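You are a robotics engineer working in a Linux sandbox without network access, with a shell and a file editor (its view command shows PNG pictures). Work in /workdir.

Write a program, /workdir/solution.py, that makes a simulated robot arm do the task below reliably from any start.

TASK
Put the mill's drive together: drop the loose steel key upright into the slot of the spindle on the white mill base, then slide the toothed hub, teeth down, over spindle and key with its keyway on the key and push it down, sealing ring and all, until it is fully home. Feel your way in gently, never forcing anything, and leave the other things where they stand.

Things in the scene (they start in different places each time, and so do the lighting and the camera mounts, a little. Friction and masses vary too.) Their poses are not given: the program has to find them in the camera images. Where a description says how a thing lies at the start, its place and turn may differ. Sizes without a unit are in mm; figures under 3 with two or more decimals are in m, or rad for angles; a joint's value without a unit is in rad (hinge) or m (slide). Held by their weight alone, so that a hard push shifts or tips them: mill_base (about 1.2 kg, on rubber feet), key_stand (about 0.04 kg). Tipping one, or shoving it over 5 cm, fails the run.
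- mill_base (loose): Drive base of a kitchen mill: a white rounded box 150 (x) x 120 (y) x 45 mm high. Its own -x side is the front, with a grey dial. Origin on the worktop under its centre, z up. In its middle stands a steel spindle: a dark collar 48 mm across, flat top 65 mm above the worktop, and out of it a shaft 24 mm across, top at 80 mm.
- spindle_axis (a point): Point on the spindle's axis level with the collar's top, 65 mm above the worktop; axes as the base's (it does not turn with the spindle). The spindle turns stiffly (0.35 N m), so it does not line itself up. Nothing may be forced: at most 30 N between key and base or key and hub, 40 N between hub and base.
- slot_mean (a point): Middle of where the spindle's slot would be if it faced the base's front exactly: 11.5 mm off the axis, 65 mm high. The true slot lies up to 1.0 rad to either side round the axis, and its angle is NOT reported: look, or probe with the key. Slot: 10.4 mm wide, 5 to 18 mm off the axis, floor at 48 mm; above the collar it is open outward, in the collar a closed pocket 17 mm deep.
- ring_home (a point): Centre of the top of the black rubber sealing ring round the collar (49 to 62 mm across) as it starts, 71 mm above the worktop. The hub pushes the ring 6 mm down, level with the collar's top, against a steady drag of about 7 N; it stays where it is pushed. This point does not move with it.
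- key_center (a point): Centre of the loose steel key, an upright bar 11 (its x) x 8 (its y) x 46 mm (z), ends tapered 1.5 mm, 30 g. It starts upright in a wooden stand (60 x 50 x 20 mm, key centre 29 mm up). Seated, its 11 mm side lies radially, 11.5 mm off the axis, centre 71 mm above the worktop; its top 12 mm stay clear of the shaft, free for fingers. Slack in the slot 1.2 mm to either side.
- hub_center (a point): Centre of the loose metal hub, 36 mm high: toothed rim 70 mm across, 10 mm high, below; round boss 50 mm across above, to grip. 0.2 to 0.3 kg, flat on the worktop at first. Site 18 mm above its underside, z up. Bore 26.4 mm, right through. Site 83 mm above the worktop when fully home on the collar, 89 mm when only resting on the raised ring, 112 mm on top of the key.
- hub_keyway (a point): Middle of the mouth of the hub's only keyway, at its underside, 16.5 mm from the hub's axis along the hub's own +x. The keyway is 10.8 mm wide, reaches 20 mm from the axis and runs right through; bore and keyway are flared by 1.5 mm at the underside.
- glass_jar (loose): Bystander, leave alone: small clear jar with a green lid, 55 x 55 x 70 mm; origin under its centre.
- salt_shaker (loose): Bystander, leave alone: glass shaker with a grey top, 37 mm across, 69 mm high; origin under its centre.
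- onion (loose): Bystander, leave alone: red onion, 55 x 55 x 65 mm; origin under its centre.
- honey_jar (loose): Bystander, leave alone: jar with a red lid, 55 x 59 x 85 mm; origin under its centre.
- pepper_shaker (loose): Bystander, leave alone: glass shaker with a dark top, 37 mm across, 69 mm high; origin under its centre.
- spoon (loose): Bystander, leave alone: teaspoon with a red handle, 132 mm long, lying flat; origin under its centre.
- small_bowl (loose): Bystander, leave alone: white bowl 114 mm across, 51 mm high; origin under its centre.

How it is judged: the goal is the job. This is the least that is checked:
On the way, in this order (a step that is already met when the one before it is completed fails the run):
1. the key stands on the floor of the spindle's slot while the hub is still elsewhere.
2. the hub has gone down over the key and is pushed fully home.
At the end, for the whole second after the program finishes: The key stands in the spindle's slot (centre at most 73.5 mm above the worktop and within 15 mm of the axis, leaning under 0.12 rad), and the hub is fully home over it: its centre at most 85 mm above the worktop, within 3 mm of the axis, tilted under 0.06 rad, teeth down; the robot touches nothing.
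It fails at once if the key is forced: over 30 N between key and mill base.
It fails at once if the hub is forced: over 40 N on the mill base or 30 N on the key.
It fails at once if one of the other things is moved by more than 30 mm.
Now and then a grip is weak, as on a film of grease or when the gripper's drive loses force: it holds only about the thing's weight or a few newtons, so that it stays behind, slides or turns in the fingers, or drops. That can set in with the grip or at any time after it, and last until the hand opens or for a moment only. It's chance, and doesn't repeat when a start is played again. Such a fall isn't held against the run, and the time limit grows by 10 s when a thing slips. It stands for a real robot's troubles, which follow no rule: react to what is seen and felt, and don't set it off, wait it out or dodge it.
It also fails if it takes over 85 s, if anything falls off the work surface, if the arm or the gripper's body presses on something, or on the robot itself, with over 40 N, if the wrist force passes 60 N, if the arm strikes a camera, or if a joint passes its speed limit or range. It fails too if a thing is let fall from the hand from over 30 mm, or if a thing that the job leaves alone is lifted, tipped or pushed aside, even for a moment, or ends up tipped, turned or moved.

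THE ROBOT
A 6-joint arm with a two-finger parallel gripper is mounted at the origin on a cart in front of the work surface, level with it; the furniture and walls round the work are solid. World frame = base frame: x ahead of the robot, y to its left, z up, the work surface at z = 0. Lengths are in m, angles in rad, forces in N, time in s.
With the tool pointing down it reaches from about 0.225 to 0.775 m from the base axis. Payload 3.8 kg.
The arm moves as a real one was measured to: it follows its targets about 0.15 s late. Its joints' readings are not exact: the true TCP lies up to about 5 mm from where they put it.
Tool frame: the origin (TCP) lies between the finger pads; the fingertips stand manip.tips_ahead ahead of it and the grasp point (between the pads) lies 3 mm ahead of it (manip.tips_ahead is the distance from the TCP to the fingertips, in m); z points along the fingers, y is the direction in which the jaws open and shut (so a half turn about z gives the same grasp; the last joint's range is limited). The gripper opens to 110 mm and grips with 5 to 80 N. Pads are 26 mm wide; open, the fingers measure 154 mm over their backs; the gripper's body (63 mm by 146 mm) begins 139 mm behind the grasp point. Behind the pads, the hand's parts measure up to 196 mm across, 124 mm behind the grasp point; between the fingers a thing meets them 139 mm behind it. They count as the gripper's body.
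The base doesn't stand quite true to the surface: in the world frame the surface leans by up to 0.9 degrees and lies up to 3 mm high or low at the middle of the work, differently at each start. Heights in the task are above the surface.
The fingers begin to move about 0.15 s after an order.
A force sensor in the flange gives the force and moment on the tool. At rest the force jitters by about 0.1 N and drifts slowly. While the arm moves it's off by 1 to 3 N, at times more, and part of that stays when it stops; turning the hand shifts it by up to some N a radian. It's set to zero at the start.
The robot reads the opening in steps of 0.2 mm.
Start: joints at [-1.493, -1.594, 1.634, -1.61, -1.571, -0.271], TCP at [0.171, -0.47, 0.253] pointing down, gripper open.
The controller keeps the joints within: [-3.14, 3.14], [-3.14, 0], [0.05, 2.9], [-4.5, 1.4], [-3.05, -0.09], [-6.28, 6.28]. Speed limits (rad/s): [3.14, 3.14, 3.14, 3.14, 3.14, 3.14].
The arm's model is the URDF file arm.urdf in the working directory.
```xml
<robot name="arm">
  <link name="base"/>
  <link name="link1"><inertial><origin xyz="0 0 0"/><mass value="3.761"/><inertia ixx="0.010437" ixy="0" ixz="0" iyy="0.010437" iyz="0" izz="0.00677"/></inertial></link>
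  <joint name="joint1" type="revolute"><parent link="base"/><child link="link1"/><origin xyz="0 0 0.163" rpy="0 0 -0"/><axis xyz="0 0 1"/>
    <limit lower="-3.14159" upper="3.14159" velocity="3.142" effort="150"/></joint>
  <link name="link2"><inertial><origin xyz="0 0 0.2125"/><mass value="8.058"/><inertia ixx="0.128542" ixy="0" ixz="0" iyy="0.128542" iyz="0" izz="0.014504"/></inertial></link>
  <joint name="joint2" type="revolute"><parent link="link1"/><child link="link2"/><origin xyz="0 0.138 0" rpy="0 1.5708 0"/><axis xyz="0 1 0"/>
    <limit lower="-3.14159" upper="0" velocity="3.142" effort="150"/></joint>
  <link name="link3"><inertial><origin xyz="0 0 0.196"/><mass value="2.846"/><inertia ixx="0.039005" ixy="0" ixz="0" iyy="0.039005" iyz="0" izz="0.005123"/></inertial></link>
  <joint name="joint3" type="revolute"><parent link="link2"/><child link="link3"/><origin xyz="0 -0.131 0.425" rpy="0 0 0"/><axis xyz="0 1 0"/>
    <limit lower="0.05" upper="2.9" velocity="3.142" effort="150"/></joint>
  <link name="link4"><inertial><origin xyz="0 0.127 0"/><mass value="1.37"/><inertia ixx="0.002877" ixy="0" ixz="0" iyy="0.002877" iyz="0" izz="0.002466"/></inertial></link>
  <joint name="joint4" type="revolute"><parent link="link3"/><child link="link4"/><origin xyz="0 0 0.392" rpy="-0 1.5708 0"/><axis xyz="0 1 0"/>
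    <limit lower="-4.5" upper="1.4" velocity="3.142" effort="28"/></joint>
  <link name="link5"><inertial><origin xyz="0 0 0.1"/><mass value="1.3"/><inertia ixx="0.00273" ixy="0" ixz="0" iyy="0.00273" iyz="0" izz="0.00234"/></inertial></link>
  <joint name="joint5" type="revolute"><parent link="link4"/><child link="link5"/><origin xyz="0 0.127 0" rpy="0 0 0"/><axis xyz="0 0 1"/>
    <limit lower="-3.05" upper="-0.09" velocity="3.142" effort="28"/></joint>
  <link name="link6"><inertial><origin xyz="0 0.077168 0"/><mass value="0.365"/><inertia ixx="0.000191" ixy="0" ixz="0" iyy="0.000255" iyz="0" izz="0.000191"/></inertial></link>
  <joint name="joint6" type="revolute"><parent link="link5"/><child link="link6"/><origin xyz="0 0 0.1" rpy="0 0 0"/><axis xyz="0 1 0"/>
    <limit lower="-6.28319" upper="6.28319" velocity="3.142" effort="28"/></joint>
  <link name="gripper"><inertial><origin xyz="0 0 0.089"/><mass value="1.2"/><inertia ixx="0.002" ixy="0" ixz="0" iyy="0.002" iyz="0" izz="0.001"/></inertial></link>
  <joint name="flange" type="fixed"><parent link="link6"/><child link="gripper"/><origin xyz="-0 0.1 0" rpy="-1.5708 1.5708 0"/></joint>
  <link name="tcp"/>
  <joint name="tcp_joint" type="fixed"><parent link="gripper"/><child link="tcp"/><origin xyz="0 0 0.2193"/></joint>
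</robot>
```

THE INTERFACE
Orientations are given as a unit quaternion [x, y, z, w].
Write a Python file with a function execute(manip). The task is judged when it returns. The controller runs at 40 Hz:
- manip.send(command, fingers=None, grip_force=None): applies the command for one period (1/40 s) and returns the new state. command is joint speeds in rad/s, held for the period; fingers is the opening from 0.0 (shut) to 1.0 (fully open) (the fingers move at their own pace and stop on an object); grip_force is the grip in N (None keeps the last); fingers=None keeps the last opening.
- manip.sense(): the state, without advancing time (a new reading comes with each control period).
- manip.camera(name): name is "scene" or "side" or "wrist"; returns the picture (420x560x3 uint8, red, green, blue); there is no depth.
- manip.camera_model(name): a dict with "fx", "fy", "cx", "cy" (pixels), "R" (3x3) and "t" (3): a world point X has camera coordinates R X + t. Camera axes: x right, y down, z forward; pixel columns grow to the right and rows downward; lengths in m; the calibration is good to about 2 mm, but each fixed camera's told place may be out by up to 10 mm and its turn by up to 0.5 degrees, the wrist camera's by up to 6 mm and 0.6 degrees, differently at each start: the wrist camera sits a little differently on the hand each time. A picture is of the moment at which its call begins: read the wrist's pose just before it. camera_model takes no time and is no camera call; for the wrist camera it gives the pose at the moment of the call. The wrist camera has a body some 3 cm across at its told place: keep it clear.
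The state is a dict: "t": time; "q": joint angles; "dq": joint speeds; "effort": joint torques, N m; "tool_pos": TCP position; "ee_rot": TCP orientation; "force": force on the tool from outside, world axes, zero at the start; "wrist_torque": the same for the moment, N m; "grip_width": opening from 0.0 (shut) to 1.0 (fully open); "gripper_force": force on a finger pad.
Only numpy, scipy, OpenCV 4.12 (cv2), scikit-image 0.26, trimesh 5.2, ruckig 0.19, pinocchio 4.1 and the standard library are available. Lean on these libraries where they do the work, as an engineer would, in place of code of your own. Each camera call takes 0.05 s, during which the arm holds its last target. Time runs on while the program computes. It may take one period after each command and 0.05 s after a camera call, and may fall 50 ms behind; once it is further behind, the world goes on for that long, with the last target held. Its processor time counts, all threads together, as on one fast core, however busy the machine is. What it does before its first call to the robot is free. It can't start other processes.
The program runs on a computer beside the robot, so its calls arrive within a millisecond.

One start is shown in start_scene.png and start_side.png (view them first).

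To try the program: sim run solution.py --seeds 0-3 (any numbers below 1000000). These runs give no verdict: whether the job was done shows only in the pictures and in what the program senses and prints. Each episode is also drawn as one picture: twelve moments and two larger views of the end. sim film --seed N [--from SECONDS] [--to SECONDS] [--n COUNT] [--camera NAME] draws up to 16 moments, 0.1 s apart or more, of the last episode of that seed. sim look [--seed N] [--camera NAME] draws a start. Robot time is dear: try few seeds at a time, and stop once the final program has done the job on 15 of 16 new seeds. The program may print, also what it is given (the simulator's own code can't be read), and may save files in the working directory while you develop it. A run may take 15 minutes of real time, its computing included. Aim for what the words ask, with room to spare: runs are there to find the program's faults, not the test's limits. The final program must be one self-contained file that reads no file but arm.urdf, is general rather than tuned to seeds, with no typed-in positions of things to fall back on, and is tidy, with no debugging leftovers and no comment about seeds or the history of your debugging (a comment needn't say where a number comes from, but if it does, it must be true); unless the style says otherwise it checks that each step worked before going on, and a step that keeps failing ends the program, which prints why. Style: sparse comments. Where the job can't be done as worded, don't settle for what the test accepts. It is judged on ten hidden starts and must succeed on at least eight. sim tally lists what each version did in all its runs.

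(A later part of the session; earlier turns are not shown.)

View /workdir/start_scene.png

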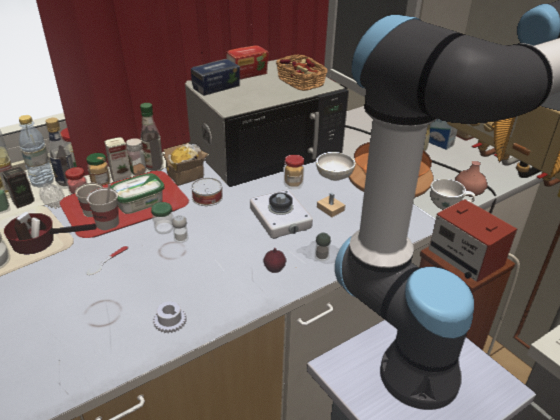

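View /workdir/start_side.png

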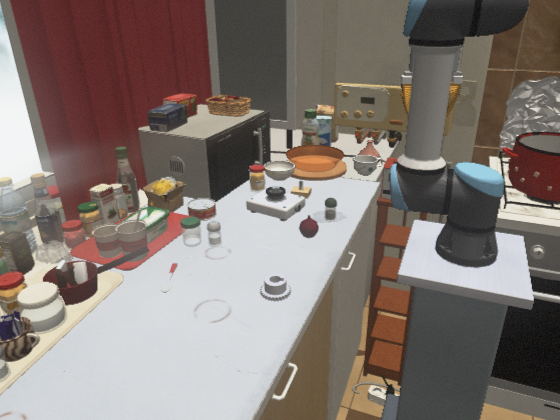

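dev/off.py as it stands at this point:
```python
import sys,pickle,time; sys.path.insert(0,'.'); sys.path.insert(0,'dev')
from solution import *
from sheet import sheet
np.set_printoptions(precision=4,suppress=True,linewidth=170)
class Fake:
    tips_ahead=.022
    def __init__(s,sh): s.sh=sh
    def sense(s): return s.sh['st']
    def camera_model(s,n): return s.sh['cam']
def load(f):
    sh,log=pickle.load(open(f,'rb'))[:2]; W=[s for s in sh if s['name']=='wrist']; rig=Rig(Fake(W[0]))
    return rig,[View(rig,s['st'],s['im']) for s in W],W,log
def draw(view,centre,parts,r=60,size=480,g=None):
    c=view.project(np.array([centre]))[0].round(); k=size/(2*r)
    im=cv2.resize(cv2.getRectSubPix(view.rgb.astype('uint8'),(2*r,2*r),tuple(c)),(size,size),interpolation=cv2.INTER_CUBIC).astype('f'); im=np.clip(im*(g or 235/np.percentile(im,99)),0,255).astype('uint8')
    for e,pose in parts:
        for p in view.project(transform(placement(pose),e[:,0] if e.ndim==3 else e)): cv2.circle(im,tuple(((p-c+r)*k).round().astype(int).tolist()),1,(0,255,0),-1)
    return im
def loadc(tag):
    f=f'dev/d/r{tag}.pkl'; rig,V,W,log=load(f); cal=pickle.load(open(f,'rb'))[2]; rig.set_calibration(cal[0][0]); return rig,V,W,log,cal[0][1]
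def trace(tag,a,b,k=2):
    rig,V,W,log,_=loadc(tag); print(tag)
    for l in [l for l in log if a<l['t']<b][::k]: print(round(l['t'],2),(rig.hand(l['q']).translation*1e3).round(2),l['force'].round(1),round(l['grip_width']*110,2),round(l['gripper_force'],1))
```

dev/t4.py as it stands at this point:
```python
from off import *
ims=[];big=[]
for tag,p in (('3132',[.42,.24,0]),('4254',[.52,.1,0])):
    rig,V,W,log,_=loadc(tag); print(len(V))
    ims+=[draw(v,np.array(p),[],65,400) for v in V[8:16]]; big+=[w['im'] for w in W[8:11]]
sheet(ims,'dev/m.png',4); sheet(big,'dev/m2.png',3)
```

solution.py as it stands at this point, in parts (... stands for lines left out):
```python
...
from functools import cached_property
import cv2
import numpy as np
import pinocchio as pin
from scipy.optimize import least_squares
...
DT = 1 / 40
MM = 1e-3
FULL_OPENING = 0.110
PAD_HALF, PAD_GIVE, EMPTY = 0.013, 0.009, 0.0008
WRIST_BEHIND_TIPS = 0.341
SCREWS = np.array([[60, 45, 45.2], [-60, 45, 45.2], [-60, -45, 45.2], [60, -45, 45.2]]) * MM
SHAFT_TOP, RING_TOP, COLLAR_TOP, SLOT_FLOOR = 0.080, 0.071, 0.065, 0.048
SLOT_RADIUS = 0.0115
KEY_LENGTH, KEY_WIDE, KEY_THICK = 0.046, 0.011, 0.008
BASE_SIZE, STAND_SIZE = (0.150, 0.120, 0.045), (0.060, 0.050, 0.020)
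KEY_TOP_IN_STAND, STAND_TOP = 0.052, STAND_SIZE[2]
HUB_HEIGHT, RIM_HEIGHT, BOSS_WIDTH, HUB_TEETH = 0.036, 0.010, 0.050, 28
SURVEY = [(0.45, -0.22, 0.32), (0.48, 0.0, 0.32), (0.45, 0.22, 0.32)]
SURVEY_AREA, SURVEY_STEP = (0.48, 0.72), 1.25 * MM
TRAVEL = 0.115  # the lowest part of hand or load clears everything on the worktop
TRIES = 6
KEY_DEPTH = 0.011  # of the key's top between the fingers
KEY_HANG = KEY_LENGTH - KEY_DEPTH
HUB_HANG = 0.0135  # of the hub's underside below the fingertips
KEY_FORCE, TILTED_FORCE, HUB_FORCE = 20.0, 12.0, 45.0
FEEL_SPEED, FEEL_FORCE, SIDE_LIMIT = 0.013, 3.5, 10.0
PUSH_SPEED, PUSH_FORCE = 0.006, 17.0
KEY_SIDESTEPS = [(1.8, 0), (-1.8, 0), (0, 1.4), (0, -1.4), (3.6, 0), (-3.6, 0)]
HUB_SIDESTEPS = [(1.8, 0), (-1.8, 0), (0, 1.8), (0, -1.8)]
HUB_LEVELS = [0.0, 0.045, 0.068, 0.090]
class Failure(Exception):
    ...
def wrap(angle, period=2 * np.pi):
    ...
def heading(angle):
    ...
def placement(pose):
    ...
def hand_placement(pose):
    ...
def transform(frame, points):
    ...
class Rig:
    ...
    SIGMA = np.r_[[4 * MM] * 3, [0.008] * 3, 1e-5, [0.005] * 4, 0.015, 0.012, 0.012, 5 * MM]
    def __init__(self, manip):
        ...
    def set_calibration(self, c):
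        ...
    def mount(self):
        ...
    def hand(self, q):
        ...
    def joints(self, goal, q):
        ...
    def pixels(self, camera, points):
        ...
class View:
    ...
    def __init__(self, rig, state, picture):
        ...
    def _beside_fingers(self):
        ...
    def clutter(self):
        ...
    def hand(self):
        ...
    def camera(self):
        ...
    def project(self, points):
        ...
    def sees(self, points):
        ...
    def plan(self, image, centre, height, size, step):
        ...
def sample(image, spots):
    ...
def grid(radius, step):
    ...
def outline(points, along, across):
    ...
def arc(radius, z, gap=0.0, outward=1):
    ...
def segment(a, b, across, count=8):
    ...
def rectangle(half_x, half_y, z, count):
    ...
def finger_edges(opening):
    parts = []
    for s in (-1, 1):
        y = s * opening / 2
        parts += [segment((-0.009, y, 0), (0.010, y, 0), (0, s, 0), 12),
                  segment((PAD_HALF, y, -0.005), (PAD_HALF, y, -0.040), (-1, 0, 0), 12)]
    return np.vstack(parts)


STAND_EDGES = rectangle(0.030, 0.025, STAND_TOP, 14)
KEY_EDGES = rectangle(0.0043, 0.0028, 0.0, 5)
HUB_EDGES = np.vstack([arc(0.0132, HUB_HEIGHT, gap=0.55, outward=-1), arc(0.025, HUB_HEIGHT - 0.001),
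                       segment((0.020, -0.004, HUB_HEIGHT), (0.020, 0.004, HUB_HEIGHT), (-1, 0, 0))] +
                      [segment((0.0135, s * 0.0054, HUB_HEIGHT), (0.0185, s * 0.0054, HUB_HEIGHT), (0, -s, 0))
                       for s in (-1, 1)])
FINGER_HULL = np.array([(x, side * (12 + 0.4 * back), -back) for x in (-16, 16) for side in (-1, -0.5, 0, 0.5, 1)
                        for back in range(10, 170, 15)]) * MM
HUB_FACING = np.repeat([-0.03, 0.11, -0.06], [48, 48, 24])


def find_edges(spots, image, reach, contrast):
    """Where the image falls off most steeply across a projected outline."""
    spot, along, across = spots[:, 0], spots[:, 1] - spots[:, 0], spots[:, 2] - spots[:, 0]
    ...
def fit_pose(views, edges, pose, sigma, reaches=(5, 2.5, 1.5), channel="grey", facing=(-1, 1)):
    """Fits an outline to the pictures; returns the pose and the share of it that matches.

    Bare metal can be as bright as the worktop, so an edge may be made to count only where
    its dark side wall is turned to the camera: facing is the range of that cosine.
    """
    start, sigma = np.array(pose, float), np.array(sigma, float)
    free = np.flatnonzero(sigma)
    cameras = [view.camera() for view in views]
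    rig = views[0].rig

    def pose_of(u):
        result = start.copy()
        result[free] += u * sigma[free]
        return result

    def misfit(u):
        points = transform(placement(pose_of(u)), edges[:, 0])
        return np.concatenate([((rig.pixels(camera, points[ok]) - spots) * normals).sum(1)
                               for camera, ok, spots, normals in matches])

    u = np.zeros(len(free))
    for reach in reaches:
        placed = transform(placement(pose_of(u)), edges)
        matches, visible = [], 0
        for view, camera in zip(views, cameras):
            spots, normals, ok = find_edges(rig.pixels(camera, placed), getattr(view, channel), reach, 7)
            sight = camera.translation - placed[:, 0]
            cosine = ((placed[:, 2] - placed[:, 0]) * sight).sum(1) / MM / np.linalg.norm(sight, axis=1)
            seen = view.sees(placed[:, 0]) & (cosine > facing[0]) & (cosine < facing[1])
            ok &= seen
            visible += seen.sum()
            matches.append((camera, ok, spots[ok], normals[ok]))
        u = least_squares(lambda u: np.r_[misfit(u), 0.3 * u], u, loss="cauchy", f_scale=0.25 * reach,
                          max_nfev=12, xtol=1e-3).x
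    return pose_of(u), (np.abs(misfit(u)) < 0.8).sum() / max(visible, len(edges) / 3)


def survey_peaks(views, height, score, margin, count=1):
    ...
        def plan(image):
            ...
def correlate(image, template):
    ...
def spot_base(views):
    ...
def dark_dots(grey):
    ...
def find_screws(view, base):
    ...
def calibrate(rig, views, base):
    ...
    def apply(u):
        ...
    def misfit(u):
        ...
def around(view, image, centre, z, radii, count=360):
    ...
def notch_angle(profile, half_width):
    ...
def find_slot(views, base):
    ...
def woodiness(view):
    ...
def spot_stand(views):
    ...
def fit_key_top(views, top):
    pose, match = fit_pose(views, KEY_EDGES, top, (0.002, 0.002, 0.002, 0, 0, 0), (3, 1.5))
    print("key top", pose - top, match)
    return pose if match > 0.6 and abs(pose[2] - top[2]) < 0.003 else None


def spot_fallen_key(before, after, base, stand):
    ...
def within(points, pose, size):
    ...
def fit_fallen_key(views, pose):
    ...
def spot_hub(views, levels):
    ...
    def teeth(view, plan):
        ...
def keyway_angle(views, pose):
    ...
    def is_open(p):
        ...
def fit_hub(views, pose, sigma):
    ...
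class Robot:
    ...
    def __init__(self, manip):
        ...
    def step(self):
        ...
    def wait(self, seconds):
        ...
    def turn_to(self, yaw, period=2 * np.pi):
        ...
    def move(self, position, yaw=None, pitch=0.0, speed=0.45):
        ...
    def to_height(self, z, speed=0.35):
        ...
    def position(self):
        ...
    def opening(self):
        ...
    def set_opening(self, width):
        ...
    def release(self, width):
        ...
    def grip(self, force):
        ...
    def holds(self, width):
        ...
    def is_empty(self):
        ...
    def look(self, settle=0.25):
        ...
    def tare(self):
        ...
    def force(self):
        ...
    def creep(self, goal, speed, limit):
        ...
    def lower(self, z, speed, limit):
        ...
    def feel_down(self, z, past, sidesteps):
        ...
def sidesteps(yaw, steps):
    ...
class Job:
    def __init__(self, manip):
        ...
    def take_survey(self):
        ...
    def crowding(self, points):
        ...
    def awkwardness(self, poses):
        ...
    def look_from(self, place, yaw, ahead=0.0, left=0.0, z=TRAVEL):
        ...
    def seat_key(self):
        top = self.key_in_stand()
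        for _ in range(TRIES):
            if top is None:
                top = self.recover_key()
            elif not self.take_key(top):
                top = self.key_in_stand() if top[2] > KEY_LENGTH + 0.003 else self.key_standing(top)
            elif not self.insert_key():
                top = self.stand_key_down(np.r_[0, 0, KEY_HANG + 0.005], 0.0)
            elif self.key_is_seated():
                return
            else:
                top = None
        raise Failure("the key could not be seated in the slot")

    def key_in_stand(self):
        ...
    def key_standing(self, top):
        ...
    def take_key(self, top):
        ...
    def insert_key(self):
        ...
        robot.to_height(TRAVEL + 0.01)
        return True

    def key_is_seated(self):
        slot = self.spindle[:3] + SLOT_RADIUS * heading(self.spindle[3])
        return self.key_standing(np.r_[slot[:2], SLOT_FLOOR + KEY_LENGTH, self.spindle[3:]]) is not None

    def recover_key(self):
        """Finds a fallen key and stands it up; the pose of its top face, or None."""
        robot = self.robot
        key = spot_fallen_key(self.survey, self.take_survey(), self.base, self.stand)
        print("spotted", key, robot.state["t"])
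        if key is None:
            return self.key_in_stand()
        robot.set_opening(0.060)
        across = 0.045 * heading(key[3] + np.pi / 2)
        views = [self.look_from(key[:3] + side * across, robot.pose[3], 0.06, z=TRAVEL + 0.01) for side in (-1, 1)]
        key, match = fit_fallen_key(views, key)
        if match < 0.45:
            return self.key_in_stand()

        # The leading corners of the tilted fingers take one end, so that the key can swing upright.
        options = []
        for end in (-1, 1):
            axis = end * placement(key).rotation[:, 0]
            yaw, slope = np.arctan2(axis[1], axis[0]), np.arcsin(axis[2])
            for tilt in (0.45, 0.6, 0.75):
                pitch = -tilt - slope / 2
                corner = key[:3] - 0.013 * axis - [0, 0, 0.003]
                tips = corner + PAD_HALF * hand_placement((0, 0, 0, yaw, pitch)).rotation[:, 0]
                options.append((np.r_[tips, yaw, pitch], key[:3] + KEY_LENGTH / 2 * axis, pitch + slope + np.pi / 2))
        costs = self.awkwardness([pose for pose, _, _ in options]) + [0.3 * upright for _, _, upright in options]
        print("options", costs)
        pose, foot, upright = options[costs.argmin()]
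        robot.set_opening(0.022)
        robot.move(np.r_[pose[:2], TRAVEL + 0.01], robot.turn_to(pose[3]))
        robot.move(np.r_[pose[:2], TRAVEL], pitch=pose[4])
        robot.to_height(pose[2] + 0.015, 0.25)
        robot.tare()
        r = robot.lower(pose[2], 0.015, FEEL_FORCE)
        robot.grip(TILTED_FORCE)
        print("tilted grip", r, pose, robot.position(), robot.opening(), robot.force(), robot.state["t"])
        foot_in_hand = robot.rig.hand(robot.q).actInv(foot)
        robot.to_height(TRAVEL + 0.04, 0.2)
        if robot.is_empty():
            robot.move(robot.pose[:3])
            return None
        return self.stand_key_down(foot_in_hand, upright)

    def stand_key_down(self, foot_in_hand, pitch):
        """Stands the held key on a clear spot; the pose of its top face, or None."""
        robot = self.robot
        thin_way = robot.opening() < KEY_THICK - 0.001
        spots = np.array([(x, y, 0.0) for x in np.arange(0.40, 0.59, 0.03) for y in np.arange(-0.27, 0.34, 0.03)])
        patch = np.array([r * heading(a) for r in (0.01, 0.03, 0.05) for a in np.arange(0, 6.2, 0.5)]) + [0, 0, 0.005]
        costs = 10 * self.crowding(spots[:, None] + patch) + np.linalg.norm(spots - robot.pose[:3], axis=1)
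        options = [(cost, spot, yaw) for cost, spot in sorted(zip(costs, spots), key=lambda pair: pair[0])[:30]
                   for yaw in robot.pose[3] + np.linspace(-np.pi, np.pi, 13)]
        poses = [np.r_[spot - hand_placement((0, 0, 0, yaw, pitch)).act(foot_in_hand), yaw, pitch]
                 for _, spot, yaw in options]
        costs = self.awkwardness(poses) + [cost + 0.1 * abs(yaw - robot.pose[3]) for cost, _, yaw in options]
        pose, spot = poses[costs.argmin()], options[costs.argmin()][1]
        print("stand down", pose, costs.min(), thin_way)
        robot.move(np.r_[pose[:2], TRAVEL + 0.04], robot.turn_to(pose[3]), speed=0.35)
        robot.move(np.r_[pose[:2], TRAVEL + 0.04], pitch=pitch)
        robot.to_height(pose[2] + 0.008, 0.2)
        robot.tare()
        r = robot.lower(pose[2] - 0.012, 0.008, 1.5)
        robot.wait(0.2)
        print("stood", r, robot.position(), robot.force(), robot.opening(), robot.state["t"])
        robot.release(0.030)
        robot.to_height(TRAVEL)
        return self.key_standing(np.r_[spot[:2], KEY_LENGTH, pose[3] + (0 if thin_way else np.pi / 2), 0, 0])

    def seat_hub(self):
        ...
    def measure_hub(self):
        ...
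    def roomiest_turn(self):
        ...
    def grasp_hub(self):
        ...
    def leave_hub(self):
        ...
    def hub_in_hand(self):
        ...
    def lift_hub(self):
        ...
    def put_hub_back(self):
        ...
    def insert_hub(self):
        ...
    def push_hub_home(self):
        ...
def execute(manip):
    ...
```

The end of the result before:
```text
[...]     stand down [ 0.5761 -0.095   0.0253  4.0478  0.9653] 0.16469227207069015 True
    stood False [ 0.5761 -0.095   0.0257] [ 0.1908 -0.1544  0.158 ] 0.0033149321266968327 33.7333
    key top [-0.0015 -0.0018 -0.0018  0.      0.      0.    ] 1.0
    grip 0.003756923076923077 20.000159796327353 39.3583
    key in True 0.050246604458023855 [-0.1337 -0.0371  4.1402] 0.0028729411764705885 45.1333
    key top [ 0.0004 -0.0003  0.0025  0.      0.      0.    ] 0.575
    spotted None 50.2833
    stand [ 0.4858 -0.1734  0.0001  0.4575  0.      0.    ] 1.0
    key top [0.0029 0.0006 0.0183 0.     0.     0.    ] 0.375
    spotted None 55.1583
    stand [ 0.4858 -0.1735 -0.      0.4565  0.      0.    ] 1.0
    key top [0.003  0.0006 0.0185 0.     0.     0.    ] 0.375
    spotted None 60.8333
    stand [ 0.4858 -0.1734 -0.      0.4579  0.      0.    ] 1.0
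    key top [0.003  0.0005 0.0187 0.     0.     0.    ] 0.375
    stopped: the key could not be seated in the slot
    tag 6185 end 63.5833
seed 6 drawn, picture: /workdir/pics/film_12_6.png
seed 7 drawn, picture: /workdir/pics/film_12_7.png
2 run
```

```bash
cd /workdir; cat > dev/t4.py <<'E'
from off import *
ims=[]
for tag,p,a in (('6185',[.576,-.095,.046],4.0478),('4254',[.519,.084,.046],4.5565)):
    rig,V,W,log,base=loadc(tag); print(len(V),[round(w['st']['t'],1) for w in W])
    sp=find_slot(V[3:6],base); top=np.r_[(sp[:3]+SLOT_RADIUS*heading(sp[3]))[:2],.094,sp[3:]]
    ims+=[draw(v,np.array(p),[],28,400) for v in V[15:17]]+[draw(v,top[:3],[(KEY_EDGES,top)],28,400) for v in V[17:19]]
    ims+=[draw(v,top[:3],[(KEY_EDGES,top)],28,400) for v in V[8:10]]+[draw(v,spot_stand(V[:3])[:3]+[0,0,.05],[],28,400) for v in V[6:8]]
sheet(ims,'dev/m.png',4)
trace('6185',26.8,28.2,3); trace('6185',32.9,34.1,2); trace('6185',44.7,45.6,2)
E
python3 dev/t4.py
```

View /workdir/dev/m.png

```text
34 [1.2, 2.2, 3.2, 4.5, 6.0, 7.5, 8.8, 9.5, 16.4, 17.2, 19.4, 20.4, 21.4, 22.6, 23.5, 36.4, 37.2, 46.4, 47.2, 48.3, 49.3, 50.3, 51.4, 52.2, 53.2, 54.2, 55.2, 57.1, 57.9, 58.8, 59.8, 60.8, 62.8, 63.5]
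stand [np.float64(1.0)]
stand [np.float64(1.0)]
25 [1.2, 2.2, 3.2, 4.7, 6.2, 7.6, 8.9, 9.6, 17.2, 18.0, 21.0, 22.0, 23.0, 24.2, 25.1, 38.1, 39.0, 48.6, 49.4, 51.4, 52.1, 55.5, 57.2, 63.2, 64.0]
stand [np.float64(1.0)]
stand [np.float64(1.0)]
6185
26.81 [529.   -67.64  19.5 ] [-4.   1.1  0. ] 22.1 0.0
26.88 [529.03 -67.63  18.39] [-3.2  0.5  0.3] 22.1 0.0
26.96 [529.03 -67.62  17.26] [-3.5  0.3  0.1] 22.1 0.0
27.03 [529.04 -67.62  16.14] [-3.5  0.7  0.1] 22.1 0.0
27.11 [529.04 -67.62  15.02] [-3.8  0.8  0.2] 22.1 0.0
27.18 [529.03 -67.65  13.9 ] [-3.6 -0.1  0.7] 22.1 0.3
27.26 [529.02 -67.73  12.84] [-3.3 -0.5  2.1] 22.1 0.9
27.33 [529.11 -67.87  11.88] [-4.  -1.1  3.9] 22.1 1.9
27.41 [529.08 -68.02  11.3 ] [-3.7 -2.   4.8] 21.88 2.5
27.48 [529.1  -68.01  11.76] [-4.1 -1.8  2.9] 21.88 1.9
27.56 [529.04 -67.71  11.8 ] [-3.4  0.9 -0.1] 7.73 0.2
27.63 [529.03 -67.64  11.83] [-3.4  1.  -0.3] 5.52 12.0
27.71 [529.   -67.61  11.84] [-3.4  0.4 -0.2] 5.52 12.0
27.78 [529.   -67.63  11.86] [-3.6  0.9 -0. ] 3.31 12.1
27.86 [528.94 -67.6   12.24] [-3.3  0.6 -0.6] 3.31 12.0
27.93 [528.87 -67.62  14.19] [-3.1  0.2 -1.6] 3.31 12.0
28.01 [528.82 -67.63  18.59] [-3.3  0.5 -1.7] 3.31 12.0
28.08 [528.85 -67.62  25.64] [-4.3  0.7 -1.6] 3.31 12.0
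28.16 [528.91 -67.6   35.12] [-4.2  0.5 -1.7] 3.31 12.0
6185
32.91 [576.08 -94.96  30.77] [-5.3 -1.1 -1.2] 3.31 12.0
32.96 [576.07 -94.96  30.35] [-5.1 -1.  -1.4] 3.31 12.0
33.01 [576.06 -94.95  29.96] [-5.  -0.9 -1.3] 3.31 12.0
33.06 [576.08 -94.96  29.56] [-5.1 -1.  -1.1] 3.31 12.0
33.11 [576.07 -94.96  29.15] [-4.7 -0.9 -1.3] 3.31 12.0
33.16 [576.08 -94.95  28.77] [-4.9 -1.1 -1.1] 3.31 12.0
33.21 [576.09 -94.97  28.39] [-5.1 -1.  -1. ] 3.31 12.0
33.26 [576.07 -94.94  27.95] [-5.1 -1.2 -1. ] 3.31 12.0
33.31 [576.07 -94.94  27.56] [-4.7 -1.1 -1.1] 3.31 12.0
33.36 [576.08 -94.95  27.17] [-4.5 -0.9 -1.3] 3.31 12.0
33.41 [576.07 -94.94  26.77] [-4.6 -1.1 -1.1] 3.31 12.0
33.46 [576.07 -94.97  26.36] [-4.6 -1.  -1.1] 3.31 12.0
33.51 [576.07 -94.96  25.95] [-4.9 -1.2 -0.7] 3.31 12.0
33.56 [576.15 -94.98  25.65] [-4.8 -1.   0.1] 3.31 12.0
33.61 [576.13 -94.99  25.44] [-4.9 -1.3 -0.3] 3.31 12.0
33.66 [576.12 -94.97  25.55] [-4.8 -1.3 -0.9] 3.31 12.0
33.71 [576.09 -94.98  25.63] [-5.1 -1.1 -1.6] 3.31 12.0
33.76 [576.08 -94.97  25.7 ] [-5.  -1.2 -1.4] 3.31 12.0
33.81 [576.08 -94.96  25.74] [-5.  -1.2 -1.2] 3.31 12.0
33.86 [576.08 -94.98  25.76] [-5.  -1.2 -1.3] 3.31 12.0
33.91 [576.08 -94.94  25.78] [-4.9 -0.9 -1.4] 6.41 1.4
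33.96 [576.09 -94.96  25.8 ] [-5.  -1.3 -1. ] 19.45 0.0
34.01 [576.09 -94.95  25.8 ] [-4.9 -1.2 -1. ] 26.3 0.0
34.06 [576.12 -94.97  25.83] [-4.9 -1.4 -1.2] 28.73 0.0
6185
44.71 [553.74  32.8   90.72] [-3.7  0.5 -0.5] 2.65 20.0
44.76 [553.72  32.8   90.06] [-3.7  0.4 -0.3] 2.65 20.0
44.81 [553.73  32.77  89.42] [-3.6  0.8 -0. ] 2.65 20.0
44.86 [553.73  32.78  88.75] [-3.6  0.8 -0.1] 2.65 20.0
44.91 [553.74  32.79  88.12] [-3.5  0.9 -0.3] 2.65 20.0
44.96 [553.74  32.8   87.45] [-3.7  0.6 -0.4] 2.65 20.0
45.01 [553.74  32.79  86.82] [-3.7  0.6 -0.6] 2.65 20.0
45.06 [553.74  32.78  86.17] [-3.9  0.7 -0.2] 2.65 20.0
45.11 [553.71  32.8   85.48] [-3.8  0.4  0.5] 2.65 20.0
45.16 [553.92  32.76  85.06] [-3.8  0.5  5.6] 2.87 20.0
45.21 [554.08  32.74  84.96] [-3.7  0.5  5.7] 2.87 20.0
45.26 [554.07  32.71  85.18] [-3.7  0.3  3.8] 2.87 20.0
45.31 [554.    32.71  85.29] [-3.8  0.6  2.5] 2.87 20.0
45.36 [553.94  32.73  85.35] [-3.5  0.6  2.1] 2.87 20.0
45.41 [553.9   32.74  85.39] [-3.7  0.6  1.6] 5.75 2.9
45.46 [553.83  32.78  85.31] [-3.7  0.5  0.4] 16.8 0.0
45.51 [553.77  32.76  85.25] [-3.7  0.9 -0.1] 21.44 0.0
45.56 [553.74  32.79  85.24] [-3.4  0.5  0. ] 23.2 0.0
```

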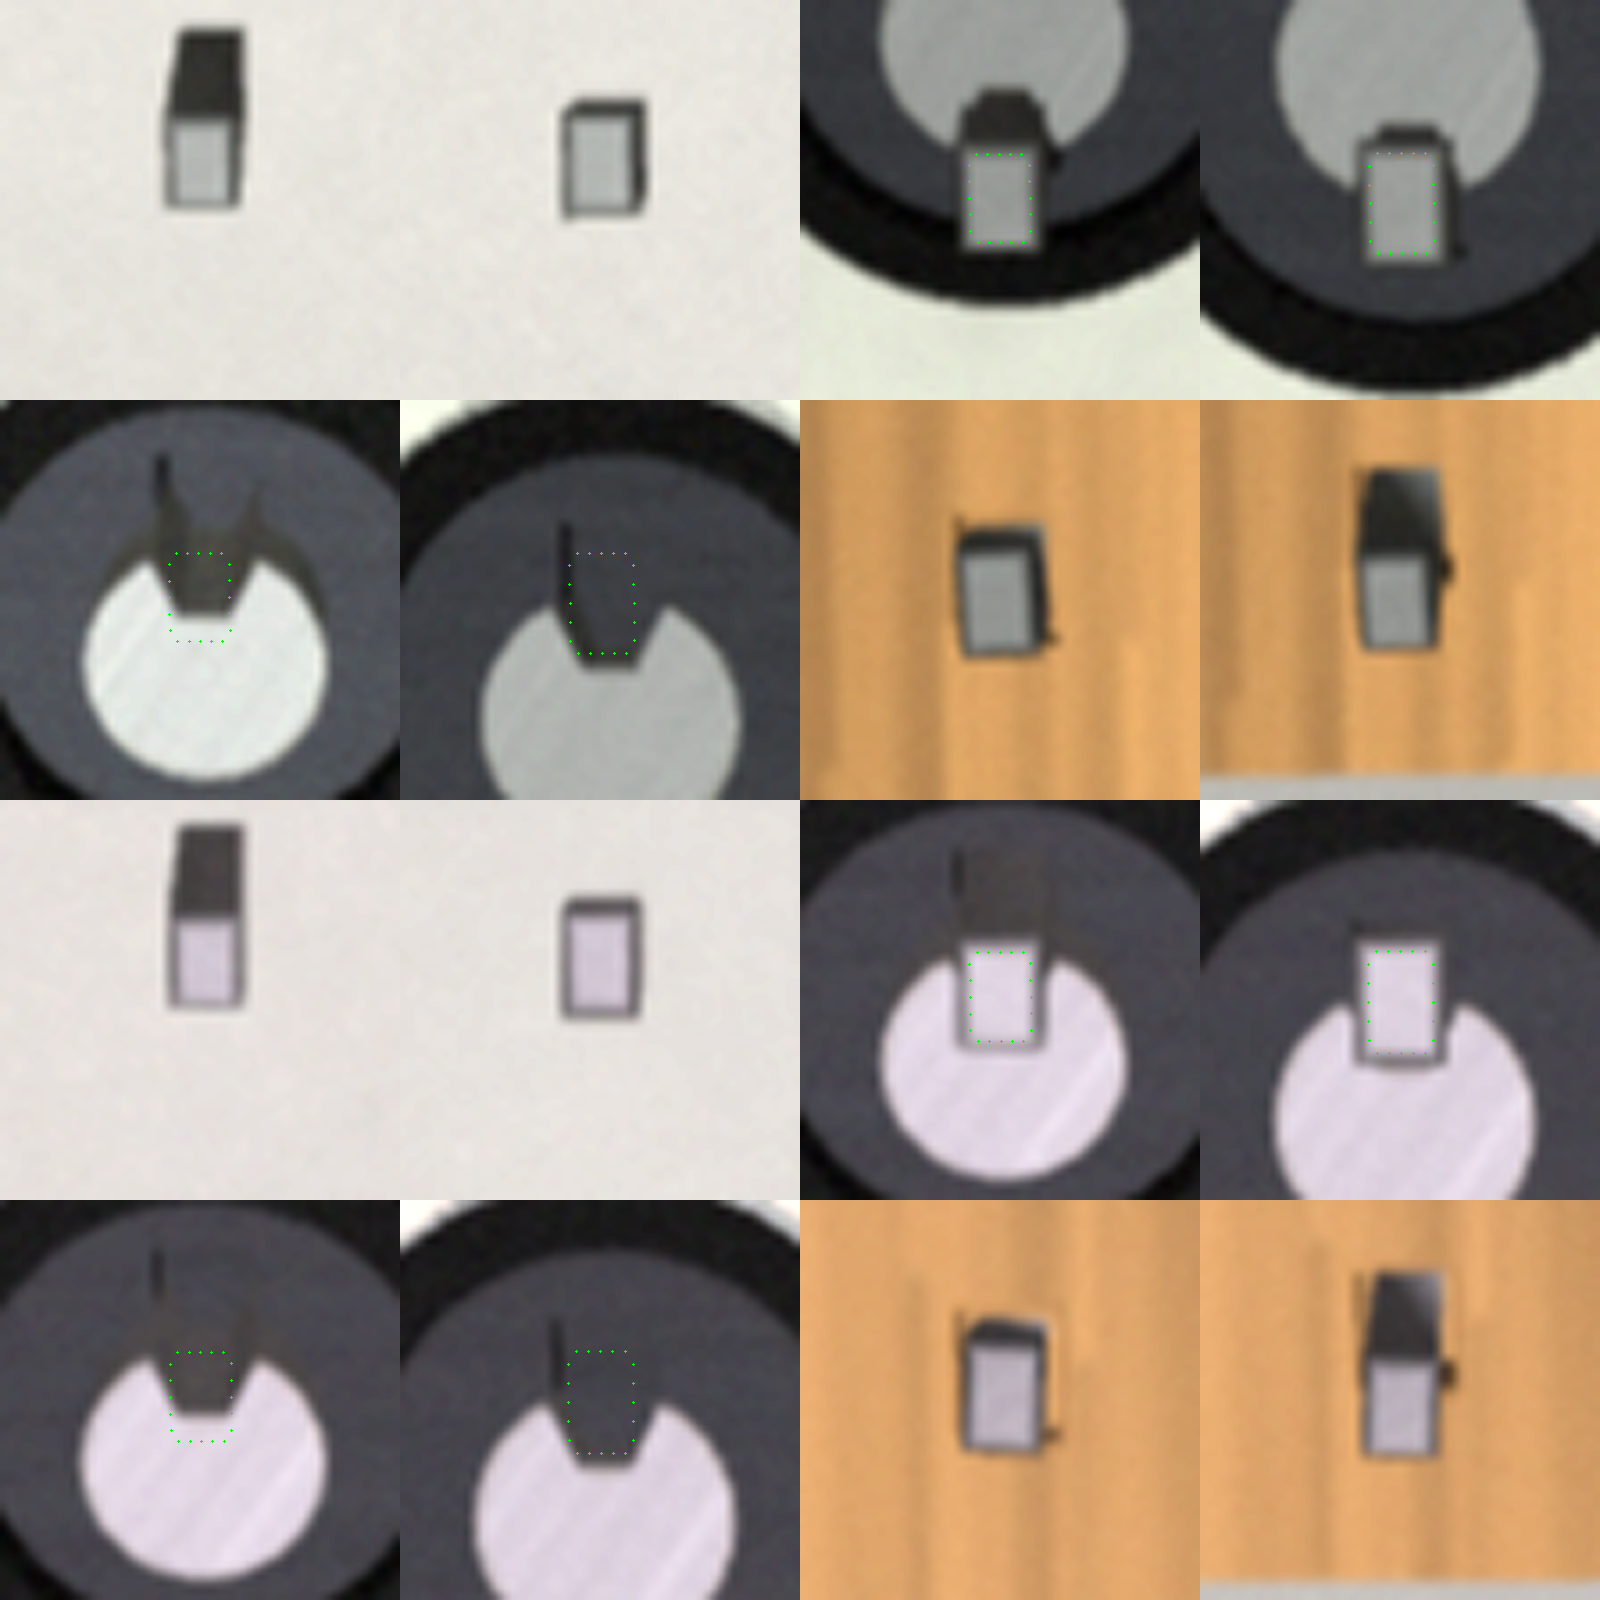

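```bash
cd /workdir; python3 - <<'E'
s=open('solution.py').read()
def rep(a,b,n=1):
    global s
    assert s.count(a)>=1,a
    s=s.replace(a,b)
rep("rectangle(0.0043, 0.0028, 0.0, 5)","rectangle(0.0048, 0.0033, 0.0, 6)")
rep("(np.abs(misfit(u)) < 0.8)","(np.abs(misfit(u)) < 0.55 * reaches[-1])")
rep("(0.002, 0.002, 0.002, 0, 0, 0), (3, 1.5))","(0.002, 0.002, 0.002, 0, 0, 0), (4, 3, 2.5))")
rep("return pose if match > 0.6 and abs(pose[2] - top[2]) < 0.003 else None","return np.r_[pose[:2], top[2:]] if match > 0.65 and abs(pose[2] - top[2]) < 0.004 else None")
rep('''for x in (-16, 16) for side in (-1, -0.5, 0, 0.5, 1)
                        for back in range(10, 170, 15)]''','''for x in (-25, -15, 15, 25)
                        for side in np.linspace(-1.35, 1.35, 7) for back in range(10, 170, 13)]''')
rep('''                top = self.recover_key()
''','''                fallen = self.find_fallen_key()
                if fallen is None and self.key_is_seated():
                    return
                top = self.key_in_stand() if fallen is None else self.stand_key_up(fallen)
''')
rep('''    def recover_key(self):
        """Finds a fallen key and stands it up; the pose of its top face, or None."""''','''    def find_fallen_key(self):''')
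rep('''        if key is None:
            return self.key_in_stand()
''','''        if key is None:
            return None
''')
rep('''        if match < 0.45:
            return self.key_in_stand()

        # The leading corners of the tilted fingers take one end, so that the key can swing upright.
''','''        return key if match > 0.45 else None

    def stand_key_up(self, key):
        """Takes one end with the corners of the tilted fingers, so that the key can swing upright."""
        robot = self.robot
''')
rep("pair[0])[:30]","pair[0])[:16]")
open('solution.py','w').write(s)
E
cat > dev/t6.py <<'E'
from off import *
for tag in ('6185','4254','7846','8497','1963','0776'):
    rig,V,W,log,base=loadc(tag); print(tag)
    sp=find_slot(V[3:6],base); top=np.r_[(sp[:3]+SLOT_RADIUS*heading(sp[3]))[:2],.094,sp[3:]]
    fit_key_top(V[8:10],top)
    st=spot_stand(V[:3]); st=fit_pose(V[6:8],STAND_EDGES,st,(0.005, 0.005, 0.001, 0.1, 0, 0), (10, 4, 1.5), "warmth")[0]; fit_key_top(V[6:8],st+[0,0,.052,0,0,0])
    if tag in('6185','4254'): fit_key_top(V[17:19],top)
    if tag=='6185': fit_key_top(V[22:24],st+[0,0,.052,0,0,0]); fit_key_top(V[15:17],np.array([.576,-.095,.046,4.0478,0,0]))
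E
python3 dev/t6.py
cat > dev/drophub.py <<'E'

_step = Robot.step
_ih = Job.insert_hub
def _insert_hub(job):
    if not hasattr(job,'dropped'):
        job.dropped=1; r=job.robot; D=DROPS[int(job.stand[0]*1e3)%len(DROPS)]; print('drop at distance',D)
        def step():
            if np.linalg.norm(r.position()[:2]-job.spindle[:2])<D+.03:
                del r.step; r.set_opening(.054); _step(r); _step(r); _step(r); _step(r); r.fingers=0.0
            _step(r)
        r.step=step
    return _ih(job)
Job.insert_hub=_insert_hub
DROPS=[.04,.06,.08,.1]
E
cat solution.py dev/drophub.py dev/wrap.py > dev/run.py; sim run dev/run.py --seeds 8-10
```

```text
6185
key top [-0.0004  0.0007 -0.      0.      0.      0.    ] 0.08333333333333333
stand [np.float64(1.0)]
key top [ 0.      0.0001 -0.0022  0.      0.      0.    ] 1.0
key top [-0.0002 -0.0002 -0.0003  0.      0.      0.    ] 1.0
key top [0.004  0.0004 0.0238 0.     0.     0.    ] 0.375
key top [-0.0036 -0.0028 -0.0328  0.      0.      0.    ] 0.6041666666666666
4254
key top [ 0.0001  0.0001 -0.      0.      0.      0.    ] 0.041666666666666664
stand [np.float64(1.0)]
key top [ 0.      0.     -0.0016  0.      0.      0.    ] 1.0
key top [-0.     -0.     -0.0013  0.      0.      0.    ] 1.0
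7846
key top [ 0.0003  0.0001 -0.0012  0.      0.      0.    ] 1.0
stand [np.float64(1.0)]
key top [ 0.      0.0002 -0.0015  0.      0.      0.    ] 0.9375
8497
key top [ 0.0003  0.     -0.0005  0.      0.      0.    ] 1.0
stand [np.float64(1.0)]
key top [ 0.0001  0.0001 -0.0018  0.      0.      0.    ] 1.0
1963
key top [ 0.0004  0.0002 -0.0009  0.      0.      0.    ] 1.0
stand [np.float64(1.0)]
key top [ 0.0002  0.0001 -0.0024  0.      0.      0.    ] 1.0
0776
key top [ 0.0003  0.0004 -0.0008  0.      0.      0.    ] 1.0
stand [np.float64(1.0)]
key top [ 0.0002  0.0001 -0.0028  0.      0.      0.    ] 1.0
seed 8: ran (58.33 s, 0.53 s of it while the program computed)
  peaks (forces smoothed over 0.04 s; joint_speed as a share of its limit): {'wrist_N': 24.36, 'joint_speed': 0.85}
  printed:
    cal 0.03484017211939516 [ 0.34 -0.58  0.34  0.51 -0.44 -0.9  -0.    0.09  0.35  0.99  0.17  1.16  0.28 -0.2   0.16 -0.5  -0.01  0.04 -0.13] [3, 4, 4, 4, 4, 4] [48, 45, 48]
    stand [np.float64(0.88)]
    hub 0.047 [ 0.372 -0.36   0.   ] 1.0
    spindle [0.5646 0.0364 0.     3.4398 0.     0.    ] [np.float64(3.433), np.float64(3.432), np.float64(3.454)]
    stand [0.4238 0.2354 0.0009 3.0321 0.     0.    ] 1.0
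    key top [ 0.      0.     -0.0014  0.      0.      0.    ] 1.0
    grip 0.005303891402714932 20.000141439959407 11.55
    key in True 0.04856942970004073 [-0.4395  0.394   4.8583] 0.005303891402714932 17.775
    key top [-0.      0.0002 -0.0005  0.      0.      0.    ] 1.0
    hub [ 0.3718 -0.3601 -0.0006  2.5796  0.      0.    ] 1.0 0.44999999999999984 22.925
    grip 0.04663004524886878 45.00009191848221 [-0.4341  1.0345  2.1578] 25.125
    in hand [0.0001 0.     0.0005 0.0024 0.     0.    ] 1.0
    drop at distance 0.1
    hub [ 0.3718 -0.3601 -0.0006  3.48    0.      0.    ] 0.0 -0.30000000000000004 32.3
    hub 0.062 [ 0.548 -0.093  0.045] 0.0
    hub 0.043 [ 0.547 -0.079  0.068] 0.16326530612244897
    hub 0.039 [ 0.549 -0.12   0.   ] 0.025
    hub 0.034 [ 0.548 -0.108  0.045] 0.5576923076923077
    hub 0.033 [ 0.549 -0.098  0.   ] 0.7547169811320755
    hub [ 0.5481 -0.1052 -0.0007  3.6579  0.      0.    ] 0.8932038834951457 -1.1102230246251565e-16 38.5333
    hub [ 0.5485 -0.1053 -0.0008  3.6608  0.      0.    ] 0.8932038834951457 -1.1102230246251565e-16 42.2083
    hub [ 0.5489 -0.1055 -0.0009  3.6612  0.      0.    ] 0.8932038834951457 -1.1102230246251565e-16 45.8833
    hub [ 0.5493 -0.1057 -0.0006  3.6602  0.      0.    ] 0.8932038834951457 -1.1102230246251565e-16 49.5583
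    hub [ 0.5497 -0.1058 -0.0006  3.661   0.      0.    ] 0.8932038834951457 -1.1102230246251565e-16 53.2333
    hub [ 0.55   -0.106  -0.0007  3.6575  0.      0.    ] 0.8932038834951457 -1.1102230246251565e-16 56.9083
    stopped: the hub could not be brought home
    tag 8116 end 56.9583
seed 9: ran (58.28 s, 0.56 s of it while the program computed)
  peaks (forces smoothed over 0.04 s; joint_speed as a share of its limit): {'wrist_N': 27.87, 'joint_speed': 0.85}
  printed:
    cal 0.028518031618830264 [-0.7  -0.46  0.61 -0.41 -0.38  0.01 -0.    0.02  0.22  1.01 -0.03  1.12  0.62 -0.66  0.11 -0.65 -0.54  0.22 -0.24] [2, 4, 2, 4, 4, 4] [48, 48, 43]
    stand [np.float64(1.0)]
    hub 0.041 [ 0.403 -0.246  0.   ] 1.0
    spindle [ 0.6056 -0.0281  0.      3.6506  0.      0.    ] [np.float64(3.648), np.float64(3.645), np.float64(3.659)]
    stand [0.5875 0.3522 0.0013 0.3343 0.     0.    ] 1.0
    key top [-0.      0.0001 -0.0013  0.      0.      0.    ] 1.0
    grip 0.005303891402714932 20.00001513166353 12.2083
    key in True 0.04830141943818446 [-0.3674 -0.0403  6.4473] 0.005303891402714932 19.0833
    key top [ 0.0001  0.0003 -0.0011  0.      0.      0.    ] 0.9791666666666666
    hub [ 0.4023 -0.2467 -0.0011  2.8875  0.      0.    ] 0.9905660377358491 -1.1102230246251565e-16 23.9833
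    grip 0.04663004524886878 45.000127255843836 [-0.5948  0.6712  2.5372] 26.1833
    in hand [ 0.0002 -0.0001  0.0009 -0.0008  0.      0.    ] 1.0
    drop at distance 0.1
    hub [ 0.4023 -0.2467 -0.0011  3.06    0.      0.    ] 0.0 -1.1102230246251565e-16 32.2583
    hub 0.03 [ 0.51  -0.158  0.045] 0.09090909090909091
    hub 0.029 [ 0.506 -0.167  0.   ] 0.7090909090909091
    hub 0.024 [ 0.63  -0.073  0.045] 0.075
    hub 0.023 [ 0.627 -0.099  0.   ] 0.0851063829787234
    hub 0.022 [ 0.642 -0.043  0.   ] 0.20689655172413793
    hub 0.022 [ 0.57  -0.038  0.068] 0.017857142857142856
    hub 0.021 [ 0.573 -0.053  0.045] 0.017543859649122806
    hub 0.021 [ 0.569 -0.025  0.09 ] 0.05263157894736842
    hub 0.021 [ 0.275 -0.363  0.045] 0.13953488372093023
    hub [ 0.5081 -0.1634 -0.0004  2.0814  0.      0.    ] 0.8761904761904762 -1.1102230246251565e-16 38.4167
    hub [ 0.5086 -0.1637 -0.0002  2.0761  0.      0.    ] 0.8761904761904762 -1.1102230246251565e-16 42.1167
    hub [ 0.509  -0.1639 -0.0006  2.0797  0.      0.    ] 0.8846153846153846 -1.1102230246251565e-16 45.8167
    hub [ 0.5093 -0.164  -0.0005  2.0789  0.      0.    ] 0.8761904761904762 -1.1102230246251565e-16 49.4917
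    hub [ 0.5095 -0.1642 -0.0003  2.0786  0.      0.    ] 0.8761904761904762 -1.1102230246251565e-16 53.1667
    hub [ 0.5099 -0.1645 -0.0004  2.0799  0.      0.    ] 0.8761904761904762 -1.1102230246251565e-16 56.8667
    stopped: the hub could not be brought home
    tag 2167 end 56.9167
seed 10: ran (37.16 s, 0.63 s of it while the program computed)
  peaks (forces smoothed over 0.04 s; joint_speed as a share of its limit): {'wrist_N': 8.21, 'joint_speed': 0.7}
  printed:
    cal 0.03140986166459925 [ 0.66 -0.78 -0.77  0.36  0.38  0.57  0.    0.17  0.19  1.07  0.07  1.04 -0.28 -0.6  -0.21 -0.49  0.12 -0.34 -0.42] [4, 4, 4, 4, 4, 4] [48, 48, 48]
    stand [np.float64(1.0)]
    hub 0.046 [0.412 0.329 0.   ] 0.9827586206896551
    spindle [0.5471 0.0125 0.     3.498  0.     0.    ] [np.float64(3.492), np.float64(3.488), np.float64(3.513)]
    stand [ 0.4213 -0.2869 -0.0003  0.172   0.      0.    ] 1.0
    key top [ 0.0001  0.0002 -0.0019  0.      0.      0.    ] 0.9583333333333334
    grip 0.005303891402714932 20.000065346248448 11.7917
    key in True 0.048362208273939916 [-0.0393 -0.2768  7.0004] 0.005303891402714932 18.3667
    key top [-0.     -0.0001 -0.0007  0.      0.      0.    ] 1.0
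    hub [0.4119 0.3291 0.0011 3.2377 0.     0.    ] 0.9903846153846154 -1.1102230246251565e-16 23.6417
    grip 0.04663004524886878 45.00045733281695 [-0.9529 -0.2287  2.0276] 25.8417
    in hand [-0.     -0.0001  0.0001  0.0035  0.      0.    ] 1.0
    drop at distance 0.06
    hub [0.4119 0.3291 0.0011 0.18   0.     0.    ] 0.0 -1.1102230246251565e-16 31.9667
    hub 0.028 [0.526 0.062 0.09 ] 0.17857142857142858
    hub 0.025 [0.525 0.052 0.068] 0.16363636363636364
    hub 0.025 [ 0.55  -0.055  0.   ] 0.06896551724137931
    hub 0.024 [0.531 0.049 0.045] 0.2698412698412698
    hub 0.024 [ 0.581 -0.012  0.   ] 0.03571428571428571
    hub 0.023 [ 0.335 -0.47   0.09 ] 0.25757575757575757
    hub 0.022 [0.576 0.02  0.09 ] 0.0
    hub 0.021 [ 0.325 -0.482  0.068] 0.25757575757575757
    hub 0.021 [ 0.522 -0.038  0.   ] 0.05357142857142857
    stopped: the hub is not in sight
    tag 9738 end 35.8083
seed 8 drawn, picture: /workdir/pics/film_15_8.png
seed 9 drawn, picture: /workdir/pics/film_15_9.png
seed 10 drawn, picture: /workdir/pics/film_15_10.png
3 run
```

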